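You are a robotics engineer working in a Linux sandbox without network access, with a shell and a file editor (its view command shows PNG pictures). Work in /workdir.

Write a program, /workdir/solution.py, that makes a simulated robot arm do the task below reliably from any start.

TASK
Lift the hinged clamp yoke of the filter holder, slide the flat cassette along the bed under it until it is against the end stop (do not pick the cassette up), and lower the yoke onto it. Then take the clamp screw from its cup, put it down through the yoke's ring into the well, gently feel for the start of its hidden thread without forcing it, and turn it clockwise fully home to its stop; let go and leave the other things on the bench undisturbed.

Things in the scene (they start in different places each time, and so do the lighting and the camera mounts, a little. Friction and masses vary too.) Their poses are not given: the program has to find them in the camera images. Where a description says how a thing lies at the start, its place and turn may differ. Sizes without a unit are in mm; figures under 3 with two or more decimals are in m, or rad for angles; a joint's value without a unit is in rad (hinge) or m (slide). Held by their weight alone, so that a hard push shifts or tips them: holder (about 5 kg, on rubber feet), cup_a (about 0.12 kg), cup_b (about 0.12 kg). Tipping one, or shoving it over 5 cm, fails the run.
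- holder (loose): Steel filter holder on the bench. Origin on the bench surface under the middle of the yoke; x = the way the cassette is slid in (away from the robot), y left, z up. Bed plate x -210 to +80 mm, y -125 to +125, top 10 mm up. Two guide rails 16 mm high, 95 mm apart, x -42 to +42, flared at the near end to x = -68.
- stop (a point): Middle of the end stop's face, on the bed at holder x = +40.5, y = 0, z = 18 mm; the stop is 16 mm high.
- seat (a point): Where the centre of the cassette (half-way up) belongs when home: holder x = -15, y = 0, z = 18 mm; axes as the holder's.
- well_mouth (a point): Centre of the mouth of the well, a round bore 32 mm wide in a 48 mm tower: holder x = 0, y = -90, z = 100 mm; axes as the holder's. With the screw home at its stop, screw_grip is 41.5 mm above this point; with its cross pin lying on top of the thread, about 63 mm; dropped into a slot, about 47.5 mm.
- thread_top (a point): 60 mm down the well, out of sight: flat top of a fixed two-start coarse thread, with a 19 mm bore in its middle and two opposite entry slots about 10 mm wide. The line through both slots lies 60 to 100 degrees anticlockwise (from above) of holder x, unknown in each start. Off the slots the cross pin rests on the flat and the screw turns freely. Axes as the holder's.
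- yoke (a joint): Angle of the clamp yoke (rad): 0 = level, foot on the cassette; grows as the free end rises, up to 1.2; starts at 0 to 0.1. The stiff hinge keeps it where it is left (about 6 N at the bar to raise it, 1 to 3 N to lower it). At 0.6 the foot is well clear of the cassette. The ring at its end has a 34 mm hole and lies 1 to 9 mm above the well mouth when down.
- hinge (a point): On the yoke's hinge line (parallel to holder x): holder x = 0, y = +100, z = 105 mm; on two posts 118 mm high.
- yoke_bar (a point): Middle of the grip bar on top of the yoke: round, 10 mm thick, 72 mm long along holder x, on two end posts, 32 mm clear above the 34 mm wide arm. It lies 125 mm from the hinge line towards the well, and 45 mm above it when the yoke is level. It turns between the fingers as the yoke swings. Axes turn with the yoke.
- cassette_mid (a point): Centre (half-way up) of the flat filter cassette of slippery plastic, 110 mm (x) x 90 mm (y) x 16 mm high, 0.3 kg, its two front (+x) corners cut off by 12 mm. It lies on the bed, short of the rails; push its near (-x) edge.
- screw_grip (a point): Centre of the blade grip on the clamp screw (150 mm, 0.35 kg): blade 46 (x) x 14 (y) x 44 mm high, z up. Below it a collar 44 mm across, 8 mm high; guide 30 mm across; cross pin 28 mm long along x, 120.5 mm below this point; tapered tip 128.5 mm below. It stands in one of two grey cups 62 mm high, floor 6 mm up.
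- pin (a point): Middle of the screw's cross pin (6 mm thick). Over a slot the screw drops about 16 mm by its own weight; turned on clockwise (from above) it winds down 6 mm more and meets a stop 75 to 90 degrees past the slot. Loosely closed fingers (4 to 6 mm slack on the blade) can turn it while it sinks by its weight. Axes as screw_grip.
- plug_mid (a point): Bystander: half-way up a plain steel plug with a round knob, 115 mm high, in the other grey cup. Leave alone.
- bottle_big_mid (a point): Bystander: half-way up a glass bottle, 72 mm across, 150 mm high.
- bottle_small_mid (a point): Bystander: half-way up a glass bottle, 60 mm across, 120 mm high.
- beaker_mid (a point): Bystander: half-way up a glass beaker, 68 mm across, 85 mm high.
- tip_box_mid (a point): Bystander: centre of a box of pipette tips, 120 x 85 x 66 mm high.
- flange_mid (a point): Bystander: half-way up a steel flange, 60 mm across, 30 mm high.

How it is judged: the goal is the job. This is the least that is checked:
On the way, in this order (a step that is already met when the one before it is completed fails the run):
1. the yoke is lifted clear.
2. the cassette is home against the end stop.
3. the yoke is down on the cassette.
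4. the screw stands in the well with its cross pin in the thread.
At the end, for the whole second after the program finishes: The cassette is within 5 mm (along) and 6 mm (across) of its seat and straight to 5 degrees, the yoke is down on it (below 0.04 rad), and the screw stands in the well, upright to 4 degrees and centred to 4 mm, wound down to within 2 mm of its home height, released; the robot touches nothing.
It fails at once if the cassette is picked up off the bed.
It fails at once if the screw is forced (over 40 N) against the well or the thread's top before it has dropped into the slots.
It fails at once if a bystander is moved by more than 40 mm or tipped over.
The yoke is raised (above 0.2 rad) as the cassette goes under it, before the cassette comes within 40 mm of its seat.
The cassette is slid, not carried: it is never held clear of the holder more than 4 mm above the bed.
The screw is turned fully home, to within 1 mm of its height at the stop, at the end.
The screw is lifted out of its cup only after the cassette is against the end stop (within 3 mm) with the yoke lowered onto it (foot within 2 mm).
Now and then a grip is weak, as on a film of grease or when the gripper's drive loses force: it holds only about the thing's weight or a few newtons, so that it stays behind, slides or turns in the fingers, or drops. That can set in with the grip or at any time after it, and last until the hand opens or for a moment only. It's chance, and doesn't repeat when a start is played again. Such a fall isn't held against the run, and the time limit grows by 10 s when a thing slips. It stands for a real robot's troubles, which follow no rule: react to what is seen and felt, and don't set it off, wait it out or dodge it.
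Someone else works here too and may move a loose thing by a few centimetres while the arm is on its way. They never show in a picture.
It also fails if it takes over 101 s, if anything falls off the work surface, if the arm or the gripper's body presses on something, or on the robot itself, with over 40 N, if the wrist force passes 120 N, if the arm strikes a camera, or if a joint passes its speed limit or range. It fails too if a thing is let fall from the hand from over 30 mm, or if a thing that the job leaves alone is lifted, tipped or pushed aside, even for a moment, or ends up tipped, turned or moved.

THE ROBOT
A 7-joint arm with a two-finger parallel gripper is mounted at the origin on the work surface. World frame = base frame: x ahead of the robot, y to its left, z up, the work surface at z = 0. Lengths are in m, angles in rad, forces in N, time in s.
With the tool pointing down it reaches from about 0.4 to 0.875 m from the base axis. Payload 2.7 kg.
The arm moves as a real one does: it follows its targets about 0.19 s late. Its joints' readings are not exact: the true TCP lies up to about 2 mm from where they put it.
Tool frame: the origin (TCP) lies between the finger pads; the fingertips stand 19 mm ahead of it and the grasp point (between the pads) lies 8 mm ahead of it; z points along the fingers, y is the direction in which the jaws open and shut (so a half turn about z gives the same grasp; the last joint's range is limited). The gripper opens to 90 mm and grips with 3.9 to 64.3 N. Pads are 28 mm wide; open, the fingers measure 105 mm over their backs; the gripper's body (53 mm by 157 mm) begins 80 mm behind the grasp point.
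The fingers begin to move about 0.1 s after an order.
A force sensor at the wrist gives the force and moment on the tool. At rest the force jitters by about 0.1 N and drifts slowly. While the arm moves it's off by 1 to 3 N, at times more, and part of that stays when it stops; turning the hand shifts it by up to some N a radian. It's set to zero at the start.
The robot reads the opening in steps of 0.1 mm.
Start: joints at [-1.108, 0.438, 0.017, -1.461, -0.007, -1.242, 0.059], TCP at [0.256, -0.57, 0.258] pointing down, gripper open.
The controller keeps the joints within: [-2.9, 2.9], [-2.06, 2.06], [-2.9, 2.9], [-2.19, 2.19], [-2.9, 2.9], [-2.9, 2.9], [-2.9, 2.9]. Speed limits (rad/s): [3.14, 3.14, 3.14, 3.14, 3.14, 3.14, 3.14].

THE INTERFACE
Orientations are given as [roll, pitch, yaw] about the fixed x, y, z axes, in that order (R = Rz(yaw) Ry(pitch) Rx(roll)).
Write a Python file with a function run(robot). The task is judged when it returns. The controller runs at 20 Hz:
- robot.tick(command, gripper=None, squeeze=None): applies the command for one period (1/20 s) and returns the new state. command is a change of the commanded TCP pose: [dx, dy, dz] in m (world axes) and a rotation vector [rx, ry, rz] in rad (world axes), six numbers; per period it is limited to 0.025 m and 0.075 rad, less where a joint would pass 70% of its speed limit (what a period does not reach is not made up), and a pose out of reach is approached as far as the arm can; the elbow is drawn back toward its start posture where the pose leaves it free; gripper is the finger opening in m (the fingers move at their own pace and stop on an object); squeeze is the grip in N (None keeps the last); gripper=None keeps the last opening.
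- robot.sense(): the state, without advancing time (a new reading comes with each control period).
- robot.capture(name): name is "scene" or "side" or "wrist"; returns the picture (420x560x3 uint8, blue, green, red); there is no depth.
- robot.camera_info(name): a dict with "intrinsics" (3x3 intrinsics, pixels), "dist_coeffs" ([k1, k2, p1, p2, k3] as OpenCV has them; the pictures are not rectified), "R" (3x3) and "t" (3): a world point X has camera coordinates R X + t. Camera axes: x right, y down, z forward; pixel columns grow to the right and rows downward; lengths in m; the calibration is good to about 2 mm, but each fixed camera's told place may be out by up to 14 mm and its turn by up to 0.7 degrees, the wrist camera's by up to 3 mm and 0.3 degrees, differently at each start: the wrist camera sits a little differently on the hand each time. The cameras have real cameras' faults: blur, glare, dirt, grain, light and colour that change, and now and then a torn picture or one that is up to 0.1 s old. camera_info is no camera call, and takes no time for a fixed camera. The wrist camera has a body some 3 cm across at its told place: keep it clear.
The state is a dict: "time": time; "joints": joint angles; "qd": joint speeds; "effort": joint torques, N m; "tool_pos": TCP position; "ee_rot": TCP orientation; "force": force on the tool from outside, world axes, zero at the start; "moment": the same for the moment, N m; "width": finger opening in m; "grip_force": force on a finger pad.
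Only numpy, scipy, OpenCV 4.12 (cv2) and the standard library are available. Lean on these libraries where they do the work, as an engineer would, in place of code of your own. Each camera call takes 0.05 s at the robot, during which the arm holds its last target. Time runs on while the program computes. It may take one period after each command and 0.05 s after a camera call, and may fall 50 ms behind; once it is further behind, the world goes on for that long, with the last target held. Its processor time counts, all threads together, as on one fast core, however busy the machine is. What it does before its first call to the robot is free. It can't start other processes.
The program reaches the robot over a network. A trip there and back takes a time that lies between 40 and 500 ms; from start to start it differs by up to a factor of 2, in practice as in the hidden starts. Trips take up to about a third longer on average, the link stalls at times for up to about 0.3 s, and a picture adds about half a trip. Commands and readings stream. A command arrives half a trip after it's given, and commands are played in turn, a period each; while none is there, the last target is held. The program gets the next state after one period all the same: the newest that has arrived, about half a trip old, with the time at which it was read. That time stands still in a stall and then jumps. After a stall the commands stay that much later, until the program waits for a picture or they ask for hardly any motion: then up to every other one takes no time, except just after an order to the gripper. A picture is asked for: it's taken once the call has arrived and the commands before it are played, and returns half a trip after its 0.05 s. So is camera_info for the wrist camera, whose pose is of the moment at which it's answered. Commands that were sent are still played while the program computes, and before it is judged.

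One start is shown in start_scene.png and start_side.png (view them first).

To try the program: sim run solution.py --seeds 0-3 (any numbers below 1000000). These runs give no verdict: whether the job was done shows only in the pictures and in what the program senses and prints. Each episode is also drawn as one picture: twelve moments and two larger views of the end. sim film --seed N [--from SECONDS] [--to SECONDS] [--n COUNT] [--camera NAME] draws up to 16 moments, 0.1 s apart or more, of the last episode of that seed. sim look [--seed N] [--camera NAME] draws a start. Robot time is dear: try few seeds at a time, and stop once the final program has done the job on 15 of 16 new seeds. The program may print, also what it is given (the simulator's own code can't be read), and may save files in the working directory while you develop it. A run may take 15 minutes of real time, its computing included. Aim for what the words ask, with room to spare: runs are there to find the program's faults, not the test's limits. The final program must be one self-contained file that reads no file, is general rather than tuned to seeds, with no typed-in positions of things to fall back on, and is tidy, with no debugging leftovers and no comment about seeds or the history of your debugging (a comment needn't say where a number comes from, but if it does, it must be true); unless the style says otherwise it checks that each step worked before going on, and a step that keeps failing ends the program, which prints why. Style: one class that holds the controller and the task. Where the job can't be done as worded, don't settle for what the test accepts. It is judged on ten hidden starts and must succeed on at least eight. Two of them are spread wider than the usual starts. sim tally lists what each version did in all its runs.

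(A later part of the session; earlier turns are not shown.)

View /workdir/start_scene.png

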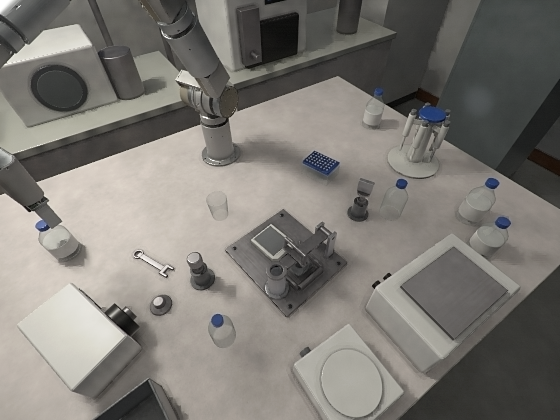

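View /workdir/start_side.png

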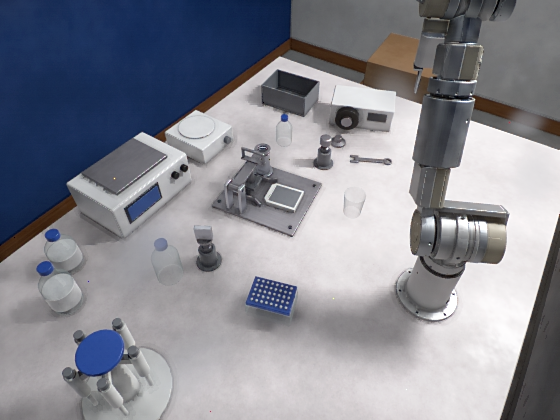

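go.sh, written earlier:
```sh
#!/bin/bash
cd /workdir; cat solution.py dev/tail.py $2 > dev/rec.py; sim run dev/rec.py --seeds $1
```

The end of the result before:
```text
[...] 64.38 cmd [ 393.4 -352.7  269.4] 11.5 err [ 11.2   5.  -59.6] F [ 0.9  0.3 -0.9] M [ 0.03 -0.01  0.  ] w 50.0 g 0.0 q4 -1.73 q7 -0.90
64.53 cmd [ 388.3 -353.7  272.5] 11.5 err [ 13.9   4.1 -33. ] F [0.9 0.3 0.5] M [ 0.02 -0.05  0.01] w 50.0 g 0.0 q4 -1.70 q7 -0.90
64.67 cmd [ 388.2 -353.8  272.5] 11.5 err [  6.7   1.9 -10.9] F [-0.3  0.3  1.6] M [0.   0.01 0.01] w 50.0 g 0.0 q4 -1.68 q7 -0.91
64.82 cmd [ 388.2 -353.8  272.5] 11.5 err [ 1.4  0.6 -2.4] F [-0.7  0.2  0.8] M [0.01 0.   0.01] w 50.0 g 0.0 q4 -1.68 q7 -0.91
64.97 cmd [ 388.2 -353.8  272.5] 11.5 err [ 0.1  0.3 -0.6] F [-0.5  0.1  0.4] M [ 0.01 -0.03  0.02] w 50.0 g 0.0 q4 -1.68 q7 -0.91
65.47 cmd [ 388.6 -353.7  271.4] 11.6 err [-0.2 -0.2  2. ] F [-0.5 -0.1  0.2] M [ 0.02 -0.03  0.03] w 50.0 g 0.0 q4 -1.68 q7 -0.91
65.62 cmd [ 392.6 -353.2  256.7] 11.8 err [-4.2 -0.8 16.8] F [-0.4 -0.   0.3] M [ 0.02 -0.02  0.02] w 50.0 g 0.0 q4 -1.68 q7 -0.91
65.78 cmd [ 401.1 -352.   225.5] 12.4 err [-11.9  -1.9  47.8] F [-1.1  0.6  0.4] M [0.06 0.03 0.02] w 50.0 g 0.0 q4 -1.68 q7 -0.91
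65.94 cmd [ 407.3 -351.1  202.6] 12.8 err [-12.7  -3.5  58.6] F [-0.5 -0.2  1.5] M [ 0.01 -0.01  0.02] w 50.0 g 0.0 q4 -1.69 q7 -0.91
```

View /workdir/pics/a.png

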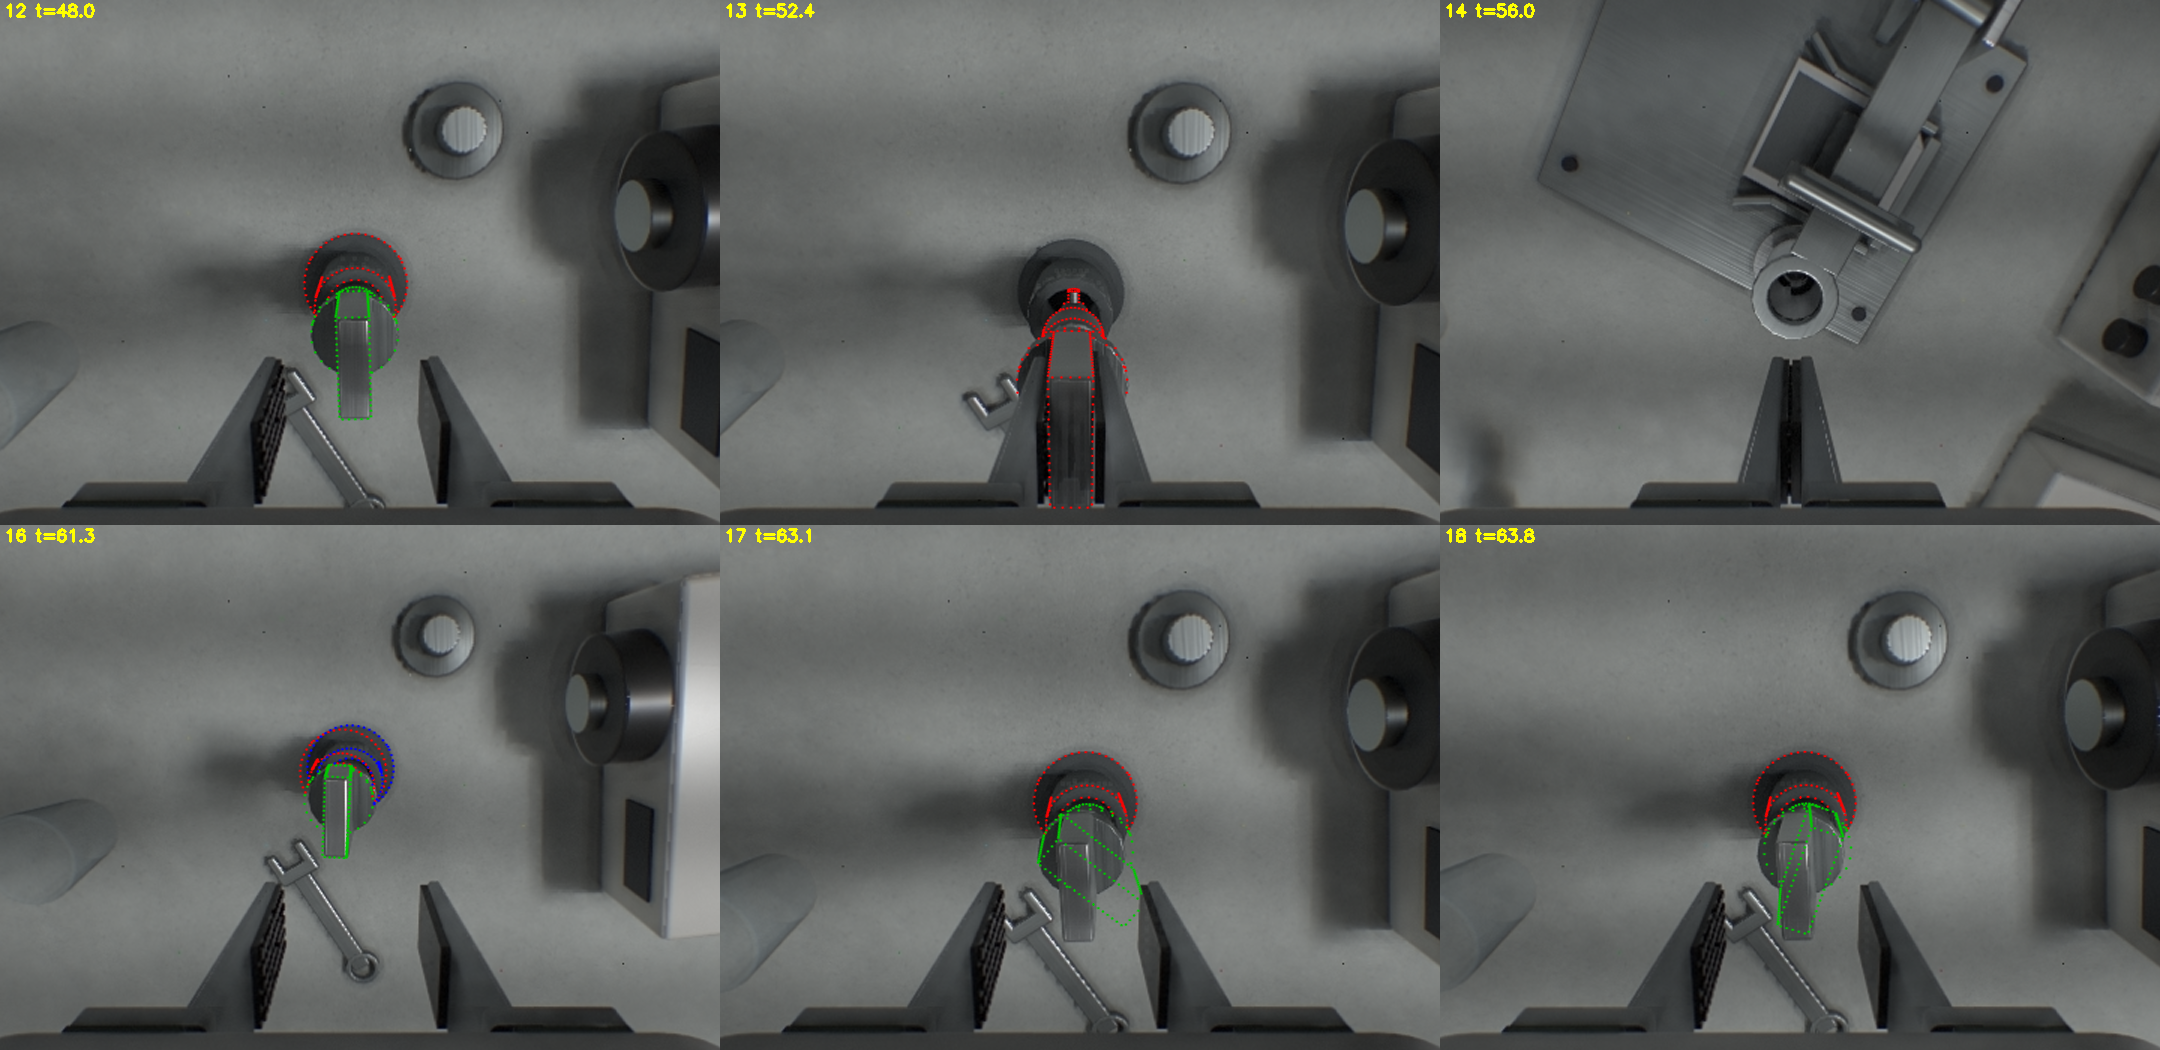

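```bash
cd /workdir && export OPENBLAS_NUM_THREADS=1; python3 - <<'E'
import sys; sys.path.insert(0,'dev')
from ed import *
between("def screw_scene(","def find_bed",'''def screw_scene(x):
    """x: cup x, y, z; the screw's lean about world x and y, pivoting half-way up the cup; its yaw."""
    pivot = pose(x[0], x[1], x[2] + 0.035, x[3], x[4])
    return [(CUP, pose(*x[:3])), (SCREW, pivot @ pose(z=GRIP_IN_CUP - 0.035, yaw=x[5]))]


''')
rep("CUP_FLOOR = 0.006\n","GRIP_IN_CUP = 0.1345            # height of the screw's grip over the bench\n")
between("    start = best(view, screw_scene,","    x, (cup, screw)",'''    shifts = grid(*[span(0.009, 0.0015)] * 2, [0], [0], [0], span(0.09, 0.09))
    leans = grid([0], [0], [0], *[span(0.11, 0.011)] * 2, span(0.09, 0.09))
    start = best(view, screw_scene, grid([place[0]], [place[1]], [0], [0], [0], np.arange(12) * np.pi / 12),
                 np.vstack([shifts, leans]), slack=1)
    spread = (0.005, 0.005, 0.001, 0.02, 0.02, 0.2)
''')
between('''        """The hand on the cup's axis''',"        near = ",'''        """The hand in line with the blade and this high over it, so placed that closing stands it upright."""
        along = np.array([np.cos(x[5]), np.sin(x[5]), 0])
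        grip = x[:3] + (0, 0, GRIP_IN_CUP)
        grip += along * (along @ (screw_scene(x)[1][1][:3, 3] - grip))
''')
rep('''            self.screw_in_hand = pose(z=GRASP_HEIGHT, roll=np.pi)
''','''            lean = x[4] * np.cos(grasp[5]) - x[3] * np.sin(grasp[5])    # in the blade's plane, where it stays
            self.screw_in_hand = pose(z=GRASP_HEIGHT, roll=np.pi, pitch=-lean)
''')
save()
E
cat > dev/t5.py <<'E'
from rv import *
import time
for n in map(int,sys.argv[1:]):
    R=load(n)
    for i,r in enumerate(R['views']):
        F=[p for p,_,_ in r['fits'] if p[0][0]=='CUP' and p[-1][0]=='SCREW']
        if not F: continue
        v=mk(r)
        if i==2:
            t=FilterClampTask.__new__(FilterClampTask); t.cups=[]; t0=time.process_time(); b,s=find_bed(v); t.holder=np.r_[b[:2],0,b[2]]; t.note_cups(v)
            print(n,'overview',b.round(3),round(s,2),[(f.x[[0,1,5]].round(2).tolist(),round(float(f.merit),2)) for f in t.cups],round(time.process_time()-t0,2))
        else:
            f=find_cups(v,[F[0][0][1][:2,3]],.07,1)[0]; print('   ',i,f.x.round(3),np.round([f.cup,f.screw,f.plug],2))
E
python3 dev/t5.py 18 17 1 2 3 4 5 11 12 13 14 15 16
python3 - <<'E'
import sys; sys.path.insert(0,'/workdir')
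from solution import *
x=np.array([.5,0,0,.03,.07,.8]);q=np.r_[.5,0,.1375,0,0,.8]
lean = x[4] * np.cos(q[5]) - x[3] * np.sin(q[5])
print((np.linalg.inv(tool_pose(q))@screw_scene(x)[1][1]).round(3),'\n',pose(roll=np.pi,pitch=-lean).round(3))
E
```

```text
18 overview [ 0.599  0.097 -0.117] 0.65 [([0.41, -0.36, 0.27], 0.83)] 0.58
    11 [ 0.415 -0.357  0.     0.001  0.001  0.254] [0.69 0.62 0.34]
    12 [ 0.416 -0.357  0.    -0.    -0.006  0.279] [0.64 0.62 0.39]
    16 [ 0.413 -0.355  0.    -0.045 -0.045  0.23 ] [0.68 0.64 0.33]
    17 [ 0.414 -0.356  0.    -0.043 -0.047  0.248] [0.64 0.59 0.34]
    18 [ 0.414 -0.356  0.    -0.043 -0.047  0.248] [0.64 0.58 0.32]
    19 [ 0.414 -0.356  0.    -0.043 -0.046  0.228] [0.67 0.58 0.35]
    20 [ 0.414 -0.356  0.    -0.044 -0.048  0.255] [0.64 0.58 0.3 ]
    21 [ 0.414 -0.356  0.    -0.043 -0.047  0.255] [0.63 0.61 0.3 ]
    22 [ 0.414 -0.356  0.    -0.042 -0.043  0.237] [0.65 0.56 0.39]
    23 [ 0.414 -0.356  0.    -0.044 -0.05   0.25 ] [0.64 0.58 0.33]
    24 [ 0.414 -0.356  0.    -0.044 -0.047  0.254] [0.66 0.57 0.27]
    25 [ 0.413 -0.356  0.    -0.044 -0.04   0.221] [0.69 0.56 0.34]
    26 [ 0.413 -0.356  0.    -0.047 -0.051  0.243] [0.65 0.53 0.39]
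    27 [ 0.414 -0.356  0.    -0.046 -0.055  0.246] [0.64 0.54 0.4 ]
17 overview [ 0.626 -0.046 -0.163] 0.57 [([0.36, -0.39, 0.32], 0.95), ([0.24, 0.26, 1.7], 0.58)] 0.55
    10 [ 0.361 -0.389 -0.    -0.017 -0.     0.281] [0.7  0.62 0.4 ]
    11 [ 0.362 -0.388  0.    -0.004 -0.008  0.287] [0.64 0.62 0.35]
    13 [ 0.361 -0.389  0.     0.    -0.004  0.352] [0.69 0.59 0.38]
    14 [ 0.362 -0.388  0.    -0.009 -0.006  0.291] [0.64 0.58 0.36]
1 overview [ 0.553 -0.039 -0.167] 0.5 [([0.37, 0.22, 2.33], 0.95)] 0.57
    10 [ 0.367  0.215  0.    -0.009  0.006  2.329] [0.6  0.63 0.33]
    11 [ 0.367  0.216  0.    -0.004  0.008  2.359] [0.59 0.58 0.35]
2 overview [ 0.663 -0.037 -0.154] 0.59 [([0.56, 0.27, 3.0], 0.98)] 0.59
    10 [ 0.564  0.277  0.    -0.002 -0.024  2.962] [0.64 0.66 0.36]
    11 [ 0.564  0.277  0.    -0.004 -0.029  2.957] [0.64 0.66 0.41]
3 overview [0.555 0.128 0.164] 0.59 [([0.39, -0.22, 0.53], 0.79), ([0.53, 0.25, 3.0], 0.5)] 0.6
    10 [ 0.39  -0.224  0.     0.015  0.001  0.51 ] [0.71 0.64 0.31]
    11 [ 0.39  -0.222  0.     0.023 -0.001  0.503] [0.68 0.65 0.34]
4 overview [ 0.62   0.056 -0.15 ] 0.51 [([0.6, -0.3, 0.45], 0.89)] 0.64
    10 [ 0.602 -0.302 -0.    -0.018 -0.029  0.441] [0.67 0.57 0.32]
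    11 [ 0.602 -0.302  0.    -0.01  -0.018  0.477] [0.67 0.59 0.37]
5 overview [ 0.58  -0.036  0.023] 0.57 [([0.52, 0.27, 2.43], 0.79), ([0.34, 0.29, 0.44], 0.52), ([0.28, 0.28, 1.48], 0.52)] 0.59
    10 [ 0.524  0.274 -0.     0.013 -0.013  2.407] [0.62 0.61 0.33]
    11 [ 0.524  0.274  0.     0.012 -0.012  2.444] [0.62 0.65 0.36]
11 overview [ 0.612 -0.14  -0.044] 0.55 [([0.45, 0.41, 0.28], 0.84)] 0.58
    10 [ 0.449  0.411 -0.    -0.01  -0.014  0.233] [0.62 0.51 0.31]
    11 [ 0.449  0.411  0.    -0.023 -0.025  0.192] [0.51 0.49 0.29]
12 overview [ 0.622  0.142 -0.077] 0.63 [([0.45, 0.39, 0.27], 0.99)] 0.56
    11 [ 0.446  0.391  0.     0.013 -0.019  0.273] [0.69 0.65 0.39]
    12 [ 0.446  0.392  0.     0.012 -0.024  0.26 ] [0.67 0.69 0.44]
13 overview [ 0.558 -0.097 -0.119] 0.55 [([0.57, -0.33, 2.85], 0.86)] 0.56
    11 [ 0.567 -0.33   0.    -0.026  0.012  2.884] [0.67 0.56 0.33]
    12 [ 0.568 -0.33   0.    -0.012  0.007  2.867] [0.66 0.66 0.33]
14 overview [ 0.674 -0.083  0.103] 0.54 [([0.56, 0.38, 2.94], 0.84)] 0.61
    10 [ 0.559  0.381  0.    -0.023 -0.002  2.899] [0.62 0.58 0.23]
    11 [ 0.559  0.381  0.    -0.02  -0.     2.916] [0.6  0.6  0.27]
15 overview [0.562 0.046 0.103] 0.59 [([0.46, 0.38, 0.56], 0.83), ([0.25, 0.25, 0.75], 0.53)] 0.59
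    11 [ 0.462  0.377  0.     0.008 -0.002  0.517] [0.63 0.53 0.33]
    12 [ 0.462  0.377 -0.     0.015 -0.004  0.528] [0.62 0.58 0.36]
16 overview [ 0.634  0.138 -0.095] 0.58 [([0.48, -0.43, 2.61], 0.95)] 0.58
    10 [ 0.477 -0.43   0.    -0.011  0.023  2.598] [0.69 0.64 0.29]
    11 [ 0.478 -0.429  0.    -0.017  0.016  2.593] [0.66 0.61 0.33]
[[ 1.     0.002  0.027  0.003]
 [ 0.    -0.997  0.071  0.007]
 [ 0.027 -0.071 -0.997  0.003]
 [ 0.     0.     0.     1.   ]] 
 [[ 1.    -0.     0.027  0.   ]
 [-0.    -1.    -0.     0.   ]
 [ 0.027  0.    -1.     0.   ]
 [ 0.     0.     0.     1.   ]]
```

```bash
cd /workdir && export OPENBLAS_NUM_THREADS=1; python3 dev/rv.py 5 t 52.1 53.4; python3 dev/t4.py 18;  python3 dev/rv.py 18 t 50 52.2 3
```

```text
52.16 cmd [ 581.8 -126.2  228.3] 119.4 err [ 0.7  1.7 11.3] F [-0.   0.1 -3.9] M [0.04 0.03 0.01] w 13.8 g 50.0 q4 -1.57 q7 -2.25
52.20 cmd [ 581.8 -126.2  227. ] 119.4 err [ 0.6  1.4 10.9] F [-0.1 -0.2 -4.1] M [0.03 0.03 0.  ] w 13.8 g 50.0 q4 -1.57 q7 -2.25
52.23 cmd [ 581.8 -126.2  225.8] 119.4 err [ 0.5  1.2 11.3] F [-0.1 -0.5 -4.1] M [ 0.04  0.02 -0.  ] w 13.8 g 50.0 q4 -1.57 q7 -2.25
52.30 cmd [ 581.8 -126.2  224.5] 119.4 err [ 0.3  0.6 10.1] F [ 0.1  0.  -4. ] M [0.03 0.03 0.  ] w 13.8 g 50.0 q4 -1.58 q7 -2.25
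52.35 cmd [ 581.8 -126.2  223.3] 119.4 err [0.2 0.3 9.8] F [-0.1 -0.2 -4. ] M [ 0.06  0.03 -0.  ] w 13.8 g 50.0 q4 -1.58 q7 -2.25
52.41 cmd [ 581.8 -126.2  222. ] 119.4 err [0.3 0.1 9.5] F [-1.1  0.6  1.2] M [0.22 0.12 0.  ] w 13.8 g 50.0 q4 -1.58 q7 -2.25
52.45 cmd [ 581.8 -126.2  220.8] 119.4 err [ 0.4  0.  10.2] F [-1.9  1.4  5.5] M [ 0.4   0.4  -0.01] w 13.8 g 50.0 q4 -1.58 q7 -2.25
52.50 cmd [ 581.8 -126.2  219.5] 119.4 err [ 0.6 -0.  11.1] F [-2.8  2.1 10.3] M [ 0.55  0.75 -0.02] w 13.8 g 50.0 q4 -1.58 q7 -2.25
52.56 cmd [ 581.8 -126.2  220.5] 119.4 err [0.7 0.1 9.1] F [-0.8  2.3 -0.9] M [0.77 0.37 0.  ] w 13.8 g 50.0 q4 -1.58 q7 -2.25
52.60 cmd [ 581.8 -126.2  223.5] 119.4 err [0.5 0.3 4.3] F [-1.3  2.4 -2.2] M [0.73 0.27 0.01] w 13.8 g 50.0 q4 -1.59 q7 -2.25
52.63 cmd [ 581.8 -126.2  227.5] 119.4 err [ 0.3  0.6 -1.4] F [-0.6  1.9 -2.9] M [0.67 0.15 0.02] w 13.8 g 50.0 q4 -1.59 q7 -2.25
52.70 cmd [ 581.8 -126.2  231.5] 119.4 err [-0.   0.7 -8.1] F [-0.5  1.2 -2.9] M [0.61 0.18 0.01] w 13.8 g 50.0 q4 -1.59 q7 -2.25
52.76 cmd [ 581.8 -126.2  235.5] 119.4 err [ -0.2   0.6 -13.6] F [-0.3  1.4 -3. ] M [0.62 0.16 0.01] w 13.8 g 50.0 q4 -1.59 q7 -2.25
52.80 cmd [ 581.8 -126.2  239.5] 119.4 err [ -0.3   0.5 -17.9] F [-0.4  1.5 -3.6] M [0.63 0.14 0.01] w 13.8 g 50.0 q4 -1.59 q7 -2.25
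52.86 cmd [ 581.8 -126.2  243.5] 119.4 err [ -0.2   0.4 -21.9] F [-0.5  1.8 -3.1] M [0.74 0.19 0.02] w 13.8 g 50.0 q4 -1.59 q7 -2.25
52.91 cmd [ 581.8 -126.2  247.5] 119.4 err [ -0.3   0.4 -25.9] F [ 0.8  1.9 -3.3] M [ 0.79 -0.18  0.03] w 13.8 g 50.0 q4 -1.59 q7 -2.25
52.94 cmd [ 581.8 -126.2  251.5] 119.4 err [ -1.    0.3 -29.8] F [ 0.5  1.  -4.8] M [ 0.39 -0.09  0.01] w 13.8 g 50.0 q4 -1.59 q7 -2.25
53.01 cmd [ 581.8 -126.2  255.5] 119.4 err [ -2.5  -0.3 -31.6] F [-0.2  0.1 -5.7] M [0.23 0.11 0.  ] w 13.8 g 50.0 q4 -1.59 q7 -2.25
53.05 cmd [ 581.8 -126.2  259.3] 119.4 err [ -2.6  -0.5 -32.4] F [-0.9  1.  -5.6] M [0.35 0.18 0.  ] w 13.8 g 50.0 q4 -1.58 q7 -2.25
53.09 cmd [ 581.8 -126.2  261.8] 119.4 err [ -2.2  -0.5 -31.1] F [-0.7  1.3 -5. ] M [ 0.35  0.19 -0.  ] w 13.8 g 50.0 q4 -1.58 q7 -2.25
53.15 cmd [ 581.8 -126.2  262.5] 119.4 err [ -1.2  -0.8 -25.7] F [-0.8  0.  -4.5] M [ 0.39  0.16 -0.  ] w 13.8 g 50.0 q4 -1.57 q7 -2.25
53.18 cmd [ 581.8 -126.2  262.5] 119.4 err [ -0.8  -0.7 -22.2] F [-1.   0.6 -4.3] M [0.23 0.12 0.  ] w 13.8 g 50.0 q4 -1.57 q7 -2.25
53.25 cmd [ 581.8 -126.2  262.5] 119.4 err [ -0.   -1.1 -15.2] F [ 0.  -0.  -3.8] M [ 0.02 -0.    0.  ] w 13.8 g 50.0 q4 -1.56 q7 -2.24
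53.28 cmd [ 581.8 -126.2  262.5] 119.4 err [  0.1  -1.2 -11.9] F [-0.  -0.  -3.9] M [0.02 0.01 0.  ] w 13.8 g 50.0 q4 -1.55 q7 -2.24
53.36 cmd [ 581.8 -126.2  262.5] 119.4 err [ 0.4 -1.1 -5.8] F [-0.1  0.1 -3.2] M [0.03 0.02 0.  ] w 13.8 g 50.0 q4 -1.55 q7 -2.24
53.40 cmd [ 581.8 -126.2  262.5] 119.4 err [ 0.5 -1.  -3.5] F [-0.  -0.5 -3.4] M [ 0.04  0.01 -0.  ] w 13.8 g 50.0 q4 -1.54 q7 -2.24
18 cup shift (tool frame) [array([-1.9, -1.7]), array([-2.4, -2.9]), array([-1.7, -1.8])] Fxy max 2.5 Fz -4.4..11.2 err at close [0.2 0.1]
50.05 cmd [ 415.7 -357.   137.9] 15.9 err [ 0.3 -0.1  0.3] F [-0.7  0.7  2.9] M [0.16 0.09 0.02] w 13.8 g 50.0 q4 -1.79 q7 -0.96
50.19 cmd [ 415.7 -357.   139.8] 15.9 err [ 0.3 -0.2 -1.7] F [-0.9  1.3  4.6] M [0.35 0.19 0.01] w 13.8 g 50.0 q4 -1.79 q7 -0.96
50.35 cmd [ 415.7 -357.   141.9] 15.9 err [ 0.3 -0.3 -3.8] F [-0.8  1.8  9. ] M [0.45 0.12 0.01] w 13.8 g 50.0 q4 -1.79 q7 -0.96
50.46 cmd [ 415.7 -357.   144. ] 15.9 err [ 0.4 -0.3 -6. ] F [-1.1  2.  10.2] M [0.56 0.19 0.01] w 13.8 g 50.0 q4 -1.79 q7 -0.96
50.61 cmd [ 415.7 -357.   146.1] 15.9 err [ 0.4 -0.4 -8.1] F [-1.3  2.4 11.6] M [0.7  0.28 0.01] w 13.8 g 50.0 q4 -1.79 q7 -0.96
50.79 cmd [ 415.7 -357.   148.1] 15.9 err [ 0.2 -0.  -9.9] F [ 0.7 -0.4  0.5] M [-0.13 -0.47  0.02] w 13.8 g 50.0 q4 -1.79 q7 -0.96
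50.94 cmd [ 415.7 -357.   148.8] 15.9 err [-1.7  1.2 -9. ] F [ 0.2 -0.1 -3.4] M [-0.08 -0.16  0.02] w 13.8 g 50.0 q4 -1.79 q7 -0.96
51.08 cmd [ 415.7 -357.   152. ] 15.9 err [-2.6  1.7 -9.2] F [-0.2 -0.5 -3.9] M [-0.08 -0.12  0.01] w 13.8 g 50.0 q4 -1.79 q7 -0.96
51.25 cmd [ 415.7 -357.   162.3] 15.9 err [ -1.4   0.7 -15. ] F [-0.5  0.  -3.2] M [ 0.01 -0.01  0.02] w 13.8 g 50.0 q4 -1.79 q7 -0.96
51.40 cmd [ 415.7 -357.   174.8] 15.9 err [ -0.6   0.3 -25.2] F [-0.3  0.4 -3.2] M [ 0.   -0.02  0.02] w 13.8 g 50.0 q4 -1.79 q7 -0.96
51.55 cmd [ 415.7 -357.   181.7] 15.9 err [ -0.6   0.2 -26.8] F [-0.7  0.2 -3.4] M [ 0.01 -0.01  0.02] w 13.8 g 50.0 q4 -1.78 q7 -0.96
51.70 cmd [ 415.7 -357.   182.7] 15.9 err [ -0.4  -0.1 -17.2] F [-1.1 -0.2 -3.4] M [0.   0.16 0.02] w 13.8 g 50.0 q4 -1.77 q7 -0.95
51.84 cmd [ 415.7 -357.   182.7] 15.9 err [-0.1 -0.4 -6.9] F [-0.7 -0.4 -3.3] M [0.02 0.16 0.01] w 13.8 g 50.0 q4 -1.76 q7 -0.95
52.00 cmd [ 415.7 -357.   182.7] 15.9 err [ 0.1 -0.4 -1. ] F [-0.8  0.1 -3.4] M [-0.    0.14  0.01] w 13.8 g 50.0 q4 -1.75 q7 -0.95
52.14 cmd [ 415.7 -357.   182.7] 15.9 err [-0.  -0.2  0.2] F [-0.5 -0.  -3.7] M [-0.02  0.07  0.01] w 13.8 g 50.0 q4 -1.75 q7 -0.95
```

```bash
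cd /workdir && wc solution.py && cat solution.py | sed -n 1,420p
```

```bash
cd /workdir && sed -n 421,1000p solution.py
```

```bash
cd /workdir && cat dev/go.sh dev/ed.py dev/inj1.py dev/inj2.py dev/post.py dev/tail.py dev/audit.py; sim tally
```

```text
 1008  5963 49418 solution.py
"""Load a filter cassette into its holder and clamp it with the screw.

Things are found by fitting 3-D edge models to pictures from the wrist camera; contacts are made
under the wrist force sensor. Lengths are in m, except in the edge models, which are in mm.
"""
from functools import lru_cache
from types import SimpleNamespace

import cv2
import numpy as np
from scipy.spatial.transform import Rotation

cv2.setNumThreads(1)

MM = 1e-3
PERIOD = 0.05
TRIES = 4

# Holder, cassette and screw.
HINGE = (0.0, 0.100, 0.105)
BAR = (0.0, -0.125, 0.045)      # in the yoke's frame
WELL = np.array((0.0, -0.090, 0.100))
SEAT_X = -0.015
CASSETTE_HALF = 0.055
BLADE = 0.014
SCREW_TIP = 0.1285              # below the screw's grip point
GRIP_IN_CUP = 0.1345            # height of the screw's grip over the bench
GRIP_ON_THREAD = 0.063          # heights of the screw's grip over the well's mouth
GRIP_IN_SLOT = 0.0475
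STOP_ANGLE = np.radians(-2.5)   # the blade's angle on the holder at the thread's stop ...
STOP_RANGE = np.radians(38)     # ... give or take this, which includes a margin

# Arm.
FINGERTIP = 0.019
WRIST_TO_TIP = 0.332
WRIST_MIN_RADIUS = 0.445        # nearer the base, with the fingers on the bed, the elbow nears its limit
YAW_RANGE = 2.78                # of the hand, either side of the arm's direction
LEVER = np.array([1, 1, 1, 0.2, 0.2, 0.2])    # weighs a pose's angles against its lengths

# How the job is done.
TRAVEL_Z = 0.33
YOKE_OPEN = 1.05
BAR_OPENING = 0.036
BLADE_OPENING = 0.05
SCREW_SQUEEZE = 50.0
GRASP_HEIGHT = 0.003            # of the TCP over the screw's grip point
ENTRY_ANGLE = np.radians(118)   # clear of the slots, and a short clockwise turn before them
SLACK = 0.005                   # of the fingers on the blade while turning ...
BACKLASH = np.radians(15)       # ... which lets the hand lead the blade by this


def pose(x=0.0, y=0.0, z=0.0, roll=0.0, pitch=0.0, yaw=0.0):
    """4x4 transform from a position and fixed-axis angles."""
    T = np.eye(4)
    T[:3, :3] = Rotation.from_euler("xyz", [roll, pitch, yaw]).as_matrix()
    T[:3, 3] = x, y, z
    return T


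def tool_pose(q):
    """The tool's transform for q = x, y, z, tilt about world x and y, yaw; no tilt is straight down."""
    return pose(*q[:5]) @ pose(roll=np.pi, yaw=q[5])


def tool_vector(T, yaw_near):
    """The inverse of tool_pose(), with the yaw within half a turn of yaw_near."""
    yaw, roll, pitch = Rotation.from_matrix(T[:3, :3] * (1, -1, -1)).as_euler("zxy")
    return np.r_[T[:3, 3], roll, pitch, yaw_near + wrap(yaw - yaw_near)]


def shift(x=0.0, y=0.0, z=0.0):
    """What to add to a tool vector to move it without turning it."""
    return np.array([x, y, z, 0, 0, 0])


def beyond(force, dead_band):
    return force - np.clip(force, -dead_band, dead_band)


def apply(T, points):
    return np.asarray(points) @ T[:3, :3].T + T[:3, 3]


def wrap(angle, period=2 * np.pi):
    return (angle + period / 2) % period - period / 2


def direction(point):
    return np.arctan2(point[1], point[0])


def span(half, step):
    """Evenly spaced values from about -half to half."""
    return np.arange(-round(half / step), round(half / step) + 1) * step


def grid(*axes):
    """Every combination of the axes' values, one to a row."""
    return np.stack(np.meshgrid(*axes, indexing="ij"), -1).reshape(-1, len(axes)).astype(float)


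# ---------------------------------------------------------------- edge models (mm)

def prism(outline, low, high, axis="z", rounded=False, weight=1.0, caps=(0, 1), hole=False, step=4.0):
    """Edge samples and bounding planes of a convex anticlockwise outline drawn out along an axis.

    A sample is a row of: point, tangent, the normals of its two faces, weight, and whether it shows
    only as a silhouette. A hole has just its upper rim and hides nothing; weight 0 only hides.
    """
    corners = np.asarray(outline, float)
    sides = np.roll(corners, -1, 0) - corners
    lengths = np.linalg.norm(sides, axis=1)
    along = np.c_[sides / lengths[:, None], np.zeros(len(sides))]
    up = np.array([0.0, 0.0, 1.0])
    out = np.cross(along, up)
    rows = []

    def edge(start, tangent, length, face_a, face_b, silhouette):
        n = max(1, round(length / step))
        points = start + np.outer((np.arange(n) + 0.5) / n * length, tangent)
        rows.append(np.c_[points * MM, np.tile([*tangent, *face_a, *face_b, weight, silhouette], (n, 1))])

    for i, corner in enumerate(corners):
        for cap in (1,) if hole else caps:
            edge(np.r_[corner, (low, high)[cap]], along[i], lengths[i], out[i], (-up, up)[cap], False)
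        if not hole:
            edge(np.r_[corner, low], up, high - low, out[i], out[i - 1], rounded)
    order = {"z": [0, 1, 2], "x": [2, 0, 1]}[axis]
    edges = np.vstack(rows)
    edges[:, :12] = edges[:, :12].reshape(-1, 4, 3)[:, :, order].reshape(-1, 12)
    offsets = np.r_[np.sum(out[:, :2] * corners, 1), high, -low] * MM
    planes = np.c_[np.vstack([out, up, -up])[:, order], offsets]
    return SimpleNamespace(edges=edges[edges[:, 12] > 0], solids=[] if hole else [planes])


def rectangle(x0, x1, y0, y1):
    return [(x0, y0), (x1, y0), (x1, y1), (x0, y1)]


def mirrored(outline, side):
    """The outline with its first coordinate times side (1 or -1), still anticlockwise."""
    return [(side * a, b) for a, b in outline][::side]


def box(x0, x1, y0, y1, z0, z1, **options):
    return prism(rectangle(x0, x1, y0, y1), z0, z1, **options)


def cylinder(a, b, radius, low, high, **options):
    angles = np.linspace(0, 2 * np.pi, 24 if radius > 12 else 12, endpoint=False)
    return prism((a, b) + 1.005 * radius * np.c_[np.cos(angles), np.sin(angles)], low, high, rounded=True, **options)


def union(*parts):
    return SimpleNamespace(edges=np.vstack([p.edges for p in parts]), solids=[s for p in parts for s in p.solids])


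TOP = dict(caps=(1,))
BED = union(box(-210, 80, -125, 125, 0, 10, **TOP),
            *[cylinder(x, y, 6, 10, 12, **TOP) for x in (-190.5, 65.3) for y in (-100.3, 100.3)])
BASE = union(BED,
             box(20, 28, 86, 114, 10, 118, **TOP), box(-28, -20, 86, 114, 10, 118, **TOP),
             cylinder(0, -90, 24, 16, 100), cylinder(0, -90, 34, 10, 16, **TOP),
             cylinder(0, -90, 16, 40, 100, hole=True),
             box(-42, 42, 47.5, 53.5, 10, 26, **TOP), box(-42, 42, -53.5, -47.5, 10, 26, **TOP),
             prism([(-69, 62), (-42, 47.5), (-40, 52.5), (-67, 67)], 10, 26, **TOP),
             prism([(-67, -67), (-40, -52.5), (-42, -47.5), (-69, -62)], 10, 26, **TOP),
             box(40.5, 50.5, -45, 45, 10, 26, **TOP))
YOKE = union(box(-17, 17, -166, -8, -4, 4.5), cylinder(0, 0, 10, -18, 18, axis="x", caps=()),
             cylinder(0, -190, 27, -4, 4, weight=2), cylinder(0, -190, 17, -4, 4, hole=True, weight=2),
             cylinder(-125, 45, 5, -38, 38, axis="x", caps=()), box(-42, 42, -133.3, -116.7, 4, 9.5),
             cylinder(36, -125, 4.5, 10, 42, caps=()), cylinder(-36, -125, 4.5, 10, 42, caps=()),
             box(-25, 25, -130, -70, -79, -71), cylinder(0, -100, 10, -71, -4, caps=()))
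CASSETTE = union(prism([(-55, -45), (43, -45), (55, -33), (55, 33), (43, 45), (-55, 45)], 10, 26, step=3),
                 box(-51, 39, -37, 37, 10, 26.3, hole=True, weight=1.5, step=3))
CUP = union(cylinder(0, 0, 36, 0, 3.5, **TOP, weight=1.5), cylinder(0, 0, 24, 3.5, 62, **TOP),
            cylinder(0, 0, 17, 6, 62, hole=True))
PLUG = union(cylinder(0, 0, 19.7, 93, 117), cylinder(0, 0, 15, 6, 80, caps=()))
SCREW = union(box(-23, 23, -6.8, 6.8, -22, 21.1, step=2.5), cylinder(0, 0, 21.8, -29.7, -22.3),
              cylinder(0, 0, 8, -60, -30, caps=()), cylinder(0, 0, 15, -81.3, -63.5, step=2),
              cylinder(0, 0, 8, -122.5, -81, caps=(0,)), cylinder(0, -120.5, 3, -14, 14, axis="x", step=2, weight=2))
FULL_CUP = union(CUP, cylinder(0, 0, 21, 95, 115, weight=0), cylinder(0, 0, 14, 6, 150, weight=0))


@lru_cache(64)
def gripper(opening_mm, weight=0.0):
    """Fingers and body in the tool's frame, as the wrist camera sees them."""
    half, parts = opening_mm / 2, []
    for side in (1, -1):
        finger = [(half + 2.7, 18.7), (half + 2.7, -60), (half + 11.9, -60), (half + 7, 18.7)]
        parts += [prism(mirrored(finger, side), -10.2, 13.9, axis="x", step=2, weight=weight),
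                  prism(mirrored(rectangle(half + 0.1, half + 2.7, -32.4, 16.1), side), -11.2, 13.7,
                        axis="x", step=2, weight=weight),
                  prism(mirrored(rectangle(half + 3, half + 30, -85, -64), side), -19, 19, axis="x", weight=0)]
    return union(*parts, box(-26.5, 26.5, -30, 30, -140, -84.5, step=2, weight=weight, **TOP),
                 box(-26.4, 26.4, -78, 78, -140, -84.6, weight=0))


# ---------------------------------------------------------------- matching models to a picture
# A scene is a function from a parameter vector to a list of (model, world pose).

def make_view(picture, intrinsics, distortion):
    """A rectified picture's gradient of log brightness, in units of its noise floor."""
    grey = cv2.GaussianBlur(cv2.cvtColor(picture, cv2.COLOR_BGR2GRAY).astype(np.float32), (0, 0), 0.6)
    maps = cv2.initUndistortRectifyMap(intrinsics, distortion, None, intrinsics, grey.shape[::-1], cv2.CV_32FC1)
    grey = cv2.remap(grey, *maps, cv2.INTER_CUBIC, borderMode=cv2.BORDER_REPLICATE)
    grey = np.log(np.maximum(grey, 0) + 0.4 * np.median(grey[::3, ::3]) + 1)
    gradient = np.dstack([cv2.Scharr(grey, cv2.CV_32F, *d, scale=1 / 32) for d in ((1, 0), (0, 1))])
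    gradient /= 0.012 + 2 * np.median(np.abs(gradient[::3, ::3]))
    return SimpleNamespace(K=intrinsics, gradient=gradient, maps={}, from_world=np.eye(4), occluders=[])


def hiding(view, placed):
    """The view with these (model, world pose) in the way."""
    occluders = view.occluders + [(model, view.from_world @ T) for model, T in placed]
    return SimpleNamespace(**{**vars(view), "occluders": occluders})


def project(view, points):
    return points[:, :2] / np.maximum(points[:, 2:], 0.01) * np.diag(view.K)[:2] + view.K[:2, 2]


def visible_edges(view, placed):
    """For each (model, pose in the camera's frame): the edge samples that the camera can see."""
    solids = [(s[:, :3] @ T[:3, :3].T, s[:, 3], T[:3, 3]) for model, T in placed + view.occluders for s in model.solids]
    normals = np.vstack([n for n, _, _ in solids]).astype(np.float32)
    offsets = np.concatenate([d + n @ t - 0.4 * MM for n, d, t in solids]).astype(np.float32)
    starts = np.cumsum([0] + [len(d) for _, d, _ in solids[:-1]])
    seen = []
    for model, T in placed:
        edges = model.edges
        to_eye = -T[:3, :3].T @ T[:3, 3] - edges[:, :3]
        front_a, front_b = (np.sum(to_eye * edges[:, k:k + 3], 1) > 0 for k in (6, 9))
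        edges = edges[np.where(edges[:, 13] > 0, front_a != front_b, front_a | front_b)]
        points = apply(T, edges[:, :3])
        uv = project(view, points)
        inside = np.all((uv > 5) & (uv < np.array(view.gradient.shape[1::-1]) - 6), 1)
        slope = points[inside].astype(np.float32) @ normals.T + 1e-12
        crossing = offsets / slope
        enter = np.maximum.reduceat(np.where(slope < 0, crossing, 0), starts, axis=1)
        leave = np.minimum.reduceat(np.where(slope > 0, crossing, 1), starts, axis=1)
        seen.append(edges[inside][~np.any(enter < leave, 1)])
    return seen


def sample_edges(view, scene, x):
    """The visible samples that the parameters move: where they lie, and their motion per parameter."""
    def in_camera(x):
        return [(model, view.from_world @ T) for model, T in scene(x)]

    def positions(placed, along=0.0):
        return np.vstack([apply(T, e[:, :3] + along * e[:, 3:6]) for (_, T), e in zip(placed, seen)])

    placed = in_camera(x)
    seen = visible_edges(view, placed)
    points = positions(placed)
    motion = np.stack([positions(in_camera(x + d)) - points for d in 1e-6 * np.eye(len(x))], 2) * 1e6
    uv = project(view, points)
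    tangent = project(view, positions(placed, MM)) - uv
    length = np.linalg.norm(tangent, axis=1) + 1e-9
    keep = np.abs(motion).max((1, 2), initial=0) > 1e-6
    return SimpleNamespace(points=points[keep], motion=motion[keep], uv=uv[keep], parts=len(placed),
                           tangent=(tangent / length[:, None])[keep],
                           weight=(np.vstack(seen)[:, 12] * np.minimum(length, 1))[keep],
                           part=np.repeat(np.arange(len(seen)), [len(e) for e in seen])[keep])


def edge_maps(view, slack):
    """For 8 directions of an edge: how much more of one there is within slack pixels than round about."""
    if slack not in view.maps:
        gx, gy = cv2.split(view.gradient)
        across = [np.abs(gy * np.float32(np.cos(a)) - gx * np.float32(np.sin(a))) for a in np.arange(8) * np.pi / 8]
        maps = np.zeros((8, *gx.shape), np.float32)
        for k in range(8):
            strength = np.maximum(across[k] - 1.5 * across[k - 4], 0)
            strength = cv2.dilate(strength / (strength + 1), np.ones((2 * slack - 1,) * 2, np.uint8))
            maps[k, 2:-2, 2:-2] = (cv2.blur(strength, (3, 3)) - 0.6 * cv2.blur(strength, (21, 21)))[2:-2, 2:-2]
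        view.maps[slack] = maps
    return view.maps[slack]


def scan(view, scene, anchors, steps, slack=2, most=200):
    """Try every anchor plus step as the scene's parameters; returns them all with their scores."""
    maps = edge_maps(view, slack)
    _, rows, columns = maps.shape
    anchors = np.asarray(anchors, float)
    scores = np.zeros((len(anchors), len(steps)))
    for score, anchor in zip(scores, anchors):
        s = sample_edges(view, scene, anchor)
        pick = slice(None, None, len(s.uv) // most + 1)
        affine = view.K @ np.dstack([s.motion[pick], s.points[pick]])
        u, v, w = np.swapaxes(affine, 0, 1).astype(np.float32) @ np.c_[steps, np.ones(len(steps))].T.astype(np.float32)
        heading = np.rint(np.arctan2(*s.tangent[pick].T[::-1]) * 8 / np.pi).astype(np.int32) % 8
        index = (heading[:, None] * rows + np.clip(v / w + 0.5, 0, rows - 1).astype(np.int32)) * columns
        index += np.clip(u / w + 0.5, 0, columns - 1).astype(np.int32)
        score[:] = s.weight[pick].astype(np.float32) @ maps.take(index) / (s.weight[pick].sum() + 8)
    return (anchors[:, None] + steps).reshape(-1, anchors.shape[1]), scores.ravel()


def best(view, scene, anchors, steps, **options):
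    tried, scores = scan(view, scene, anchors, steps, **options)
    return tried[np.argmax(scores)]


def nearest_edges(view, samples, reach):
    """Along each sample's normal: the offset in pixels of the likeliest edge, and its strength (0..1)."""
    tangent = samples.tangent
    normal = tangent[:, ::-1] * (1, -1)
    offsets = span(reach + 0.5, 0.5)
    line = samples.uv[:, None] + offsets[:, None] * normal[:, None]
    gradient = sum(cv2.remap(view.gradient, (line + s * tangent[:, None]).astype(np.float32), None, cv2.INTER_LINEAR)
                   for s in (-1.5, 0, 1.5)) / 3
    across, aside = (np.abs(np.einsum("nkc,nc->nk", gradient, d)) for d in (normal, tangent))
    left, mid, right, offsets = across[:, :-2], across[:, 1:-1], across[:, 2:], offsets[1:-1]
    clean = np.maximum(mid - aside[:, 1:-1], 0)
    strength = np.where((mid >= left) & (mid > right), clean / (clean + 1), 0)
    at = np.arange(len(normal)), np.argmax(strength * np.exp(-0.7 * (offsets / reach) ** 2), 1)
    peak = 0.5 * (left[at] - right[at]) / np.minimum(left[at] - 2 * mid[at] + right[at], -1e-6)
    return normal, offsets[at[1]] + 0.5 * np.clip(peak, -0.5, 0.5), strength[at]


def refine(view, scene, start, spread, reaches=(4, 2.5, 1.5, 1.5)):
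    """Pull the scene's edges onto the picture's; spread is each parameter's prior deviation.

    Returns the parameters and the support (0..1) that the picture gives each of the scene's models.
    """
    x, spread = np.array(start, float), np.asarray(spread, float)
    for reach in reaches:
        s = sample_edges(view, scene, x)
        if not len(s.uv):
            return x, np.zeros(s.parts)
        normal, offset, strength = nearest_edges(view, s, reach)
        flow = (s.motion[:, :2] - (s.points[:, :2] / s.points[:, 2:])[:, :, None] * s.motion[:, 2:])
        J = np.einsum("nc,ncp->np", normal * np.diag(view.K)[:2] / s.points[:, 2:], flow) * spread
        step = np.zeros(len(x))
        for _ in range(6):
            w = 0.3 * s.weight * strength / (1 + ((offset - J @ step) / (0.35 * reach)) ** 2)
            step = np.linalg.solve((J.T * w) @ J + np.eye(len(x)), (J.T * w) @ offset + (start - x) / spread)
        x += step * spread
    agreement = s.weight * strength * np.exp(-0.5 * (offset - J @ step) ** 2)
    return x, np.bincount(s.part, agreement, s.parts) / (np.bincount(s.part, s.weight, s.parts) + 3)


def varying(scene, x, free):
    """The scene with all parameters but the free ones held at x."""
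    def reduced(values):
        full = np.array(x, float)
        full[free] = values
        return scene(full)
    return reduced


# ---------------------------------------------------------------- finding the things

ON_THE_BED = grid([-0.15, -0.09, -0.03], [0], span(0.375, 0.075))    # where to search for the cassette
NEAR_THE_SEAT = grid([SEAT_X], [0], span(0.05, 0.05))
ANY_ANGLE = np.arange(0.04, 1.2, 0.1)                                # and for the yoke


def holder_frame(holder):
    return pose(*holder[:3], yaw=holder[3])


def holder_scene(x):
    """x: holder x, y, z, yaw; yoke angle; cassette x, y, yaw on the holder."""
    frame = holder_frame(x)
    return [(BASE, frame), (YOKE, frame @ pose(*HINGE, roll=-x[4])), (CASSETTE, frame @ pose(x[5], x[6], yaw=x[7]))]


def bed_scene(x):
    return [(BED, pose(x[0], x[1], yaw=x[2]))]


def cup_scene(x):
    return [(FULL_CUP, pose(*x))]


def plug_scene(x):
    """x: cup x, y, z; the plug's lean about world x and y."""
    return [(CUP, pose(*x[:3])), (PLUG, pose(*x))]


def screw_scene(x):
    """x: cup x, y, z; the screw's lean about world x and y, pivoting half-way up the cup; its yaw."""
    pivot = pose(x[0], x[1], x[2] + 0.035, x[3], x[4])
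    return [(CUP, pose(*x[:3])), (SCREW, pivot @ pose(z=GRIP_IN_CUP - 0.035, yaw=x[5]))]


def find_bed(view):
    """Search the whole of a picture from above for the holder's bed; returns x, y, yaw and the support."""
    x, y, _ = apply(np.linalg.inv(view.from_world), (0, -0.1, 0.75))
    start = best(view, bed_scene, grid([x + 0.065], [y], span(0.8, 0.05)),
                 grid(span(0.24, 0.007), span(0.35, 0.007), [0]), slack=3, most=120)
    place, (support,) = refine(view, bed_scene, start, (0.02, 0.02, 0.1), (5, 4, 2.5, 1.5))
    return place, support


def fit_holder(view, last, yoke=None, cassette=None):
    """The parameters of holder_scene() and their supports; the holder may have moved some cm from last.

    yoke and cassette list the places round which to search for those parts, if they may have moved.
    """
    x, place = last.copy(), [0, 1, 3]
    moved = best(view, bed_scene, x[place] + grid([0], [0], span(0.24, 0.03)),
                 grid(*[span(0.064, 0.004)] * 2, [0]), slack=3, most=120)
    known = varying(lambda p: holder_scene(p)[:2 if yoke is None else 1], x, place)
    x[place] = best(view, known, [x[place], moved], grid(*[span(0.007, 0.001)] * 2, span(0.032, 0.008)),
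                    slack=1, most=300)
    if yoke is not None:
        x[4:5] = best(view, varying(holder_scene, x, [4]), grid(yoke), grid(span(0.05, 0.005)), slack=1, most=400)
    if cassette is not None:
        behind = hiding(view, holder_scene(x)[:2])
        scene = varying(lambda p: holder_scene(p)[2:], x, [5, 6, 7])
        x[5:] = best(behind, scene, cassette, grid(*[span(0.03, 0.002)] * 2, span(0.025, 0.025)), most=80)
        x[5:] = best(behind, scene, [x[5:]], grid(span(0.004, 0.0005), span(0.006, 0.0005), span(0.08, 0.01)), slack=1)
    x[2] *= 0.5    # the height only takes up the arm's own error, so it is drawn back to the bench
    spread = (0.003, 0.003, 0.0007, 0.02, 0.001 if yoke is None else 0.02, 0.003, 0.003, 0.03)
    return refine(view, holder_scene, x, spread, (3, 2, 1.5, 1.5))
```

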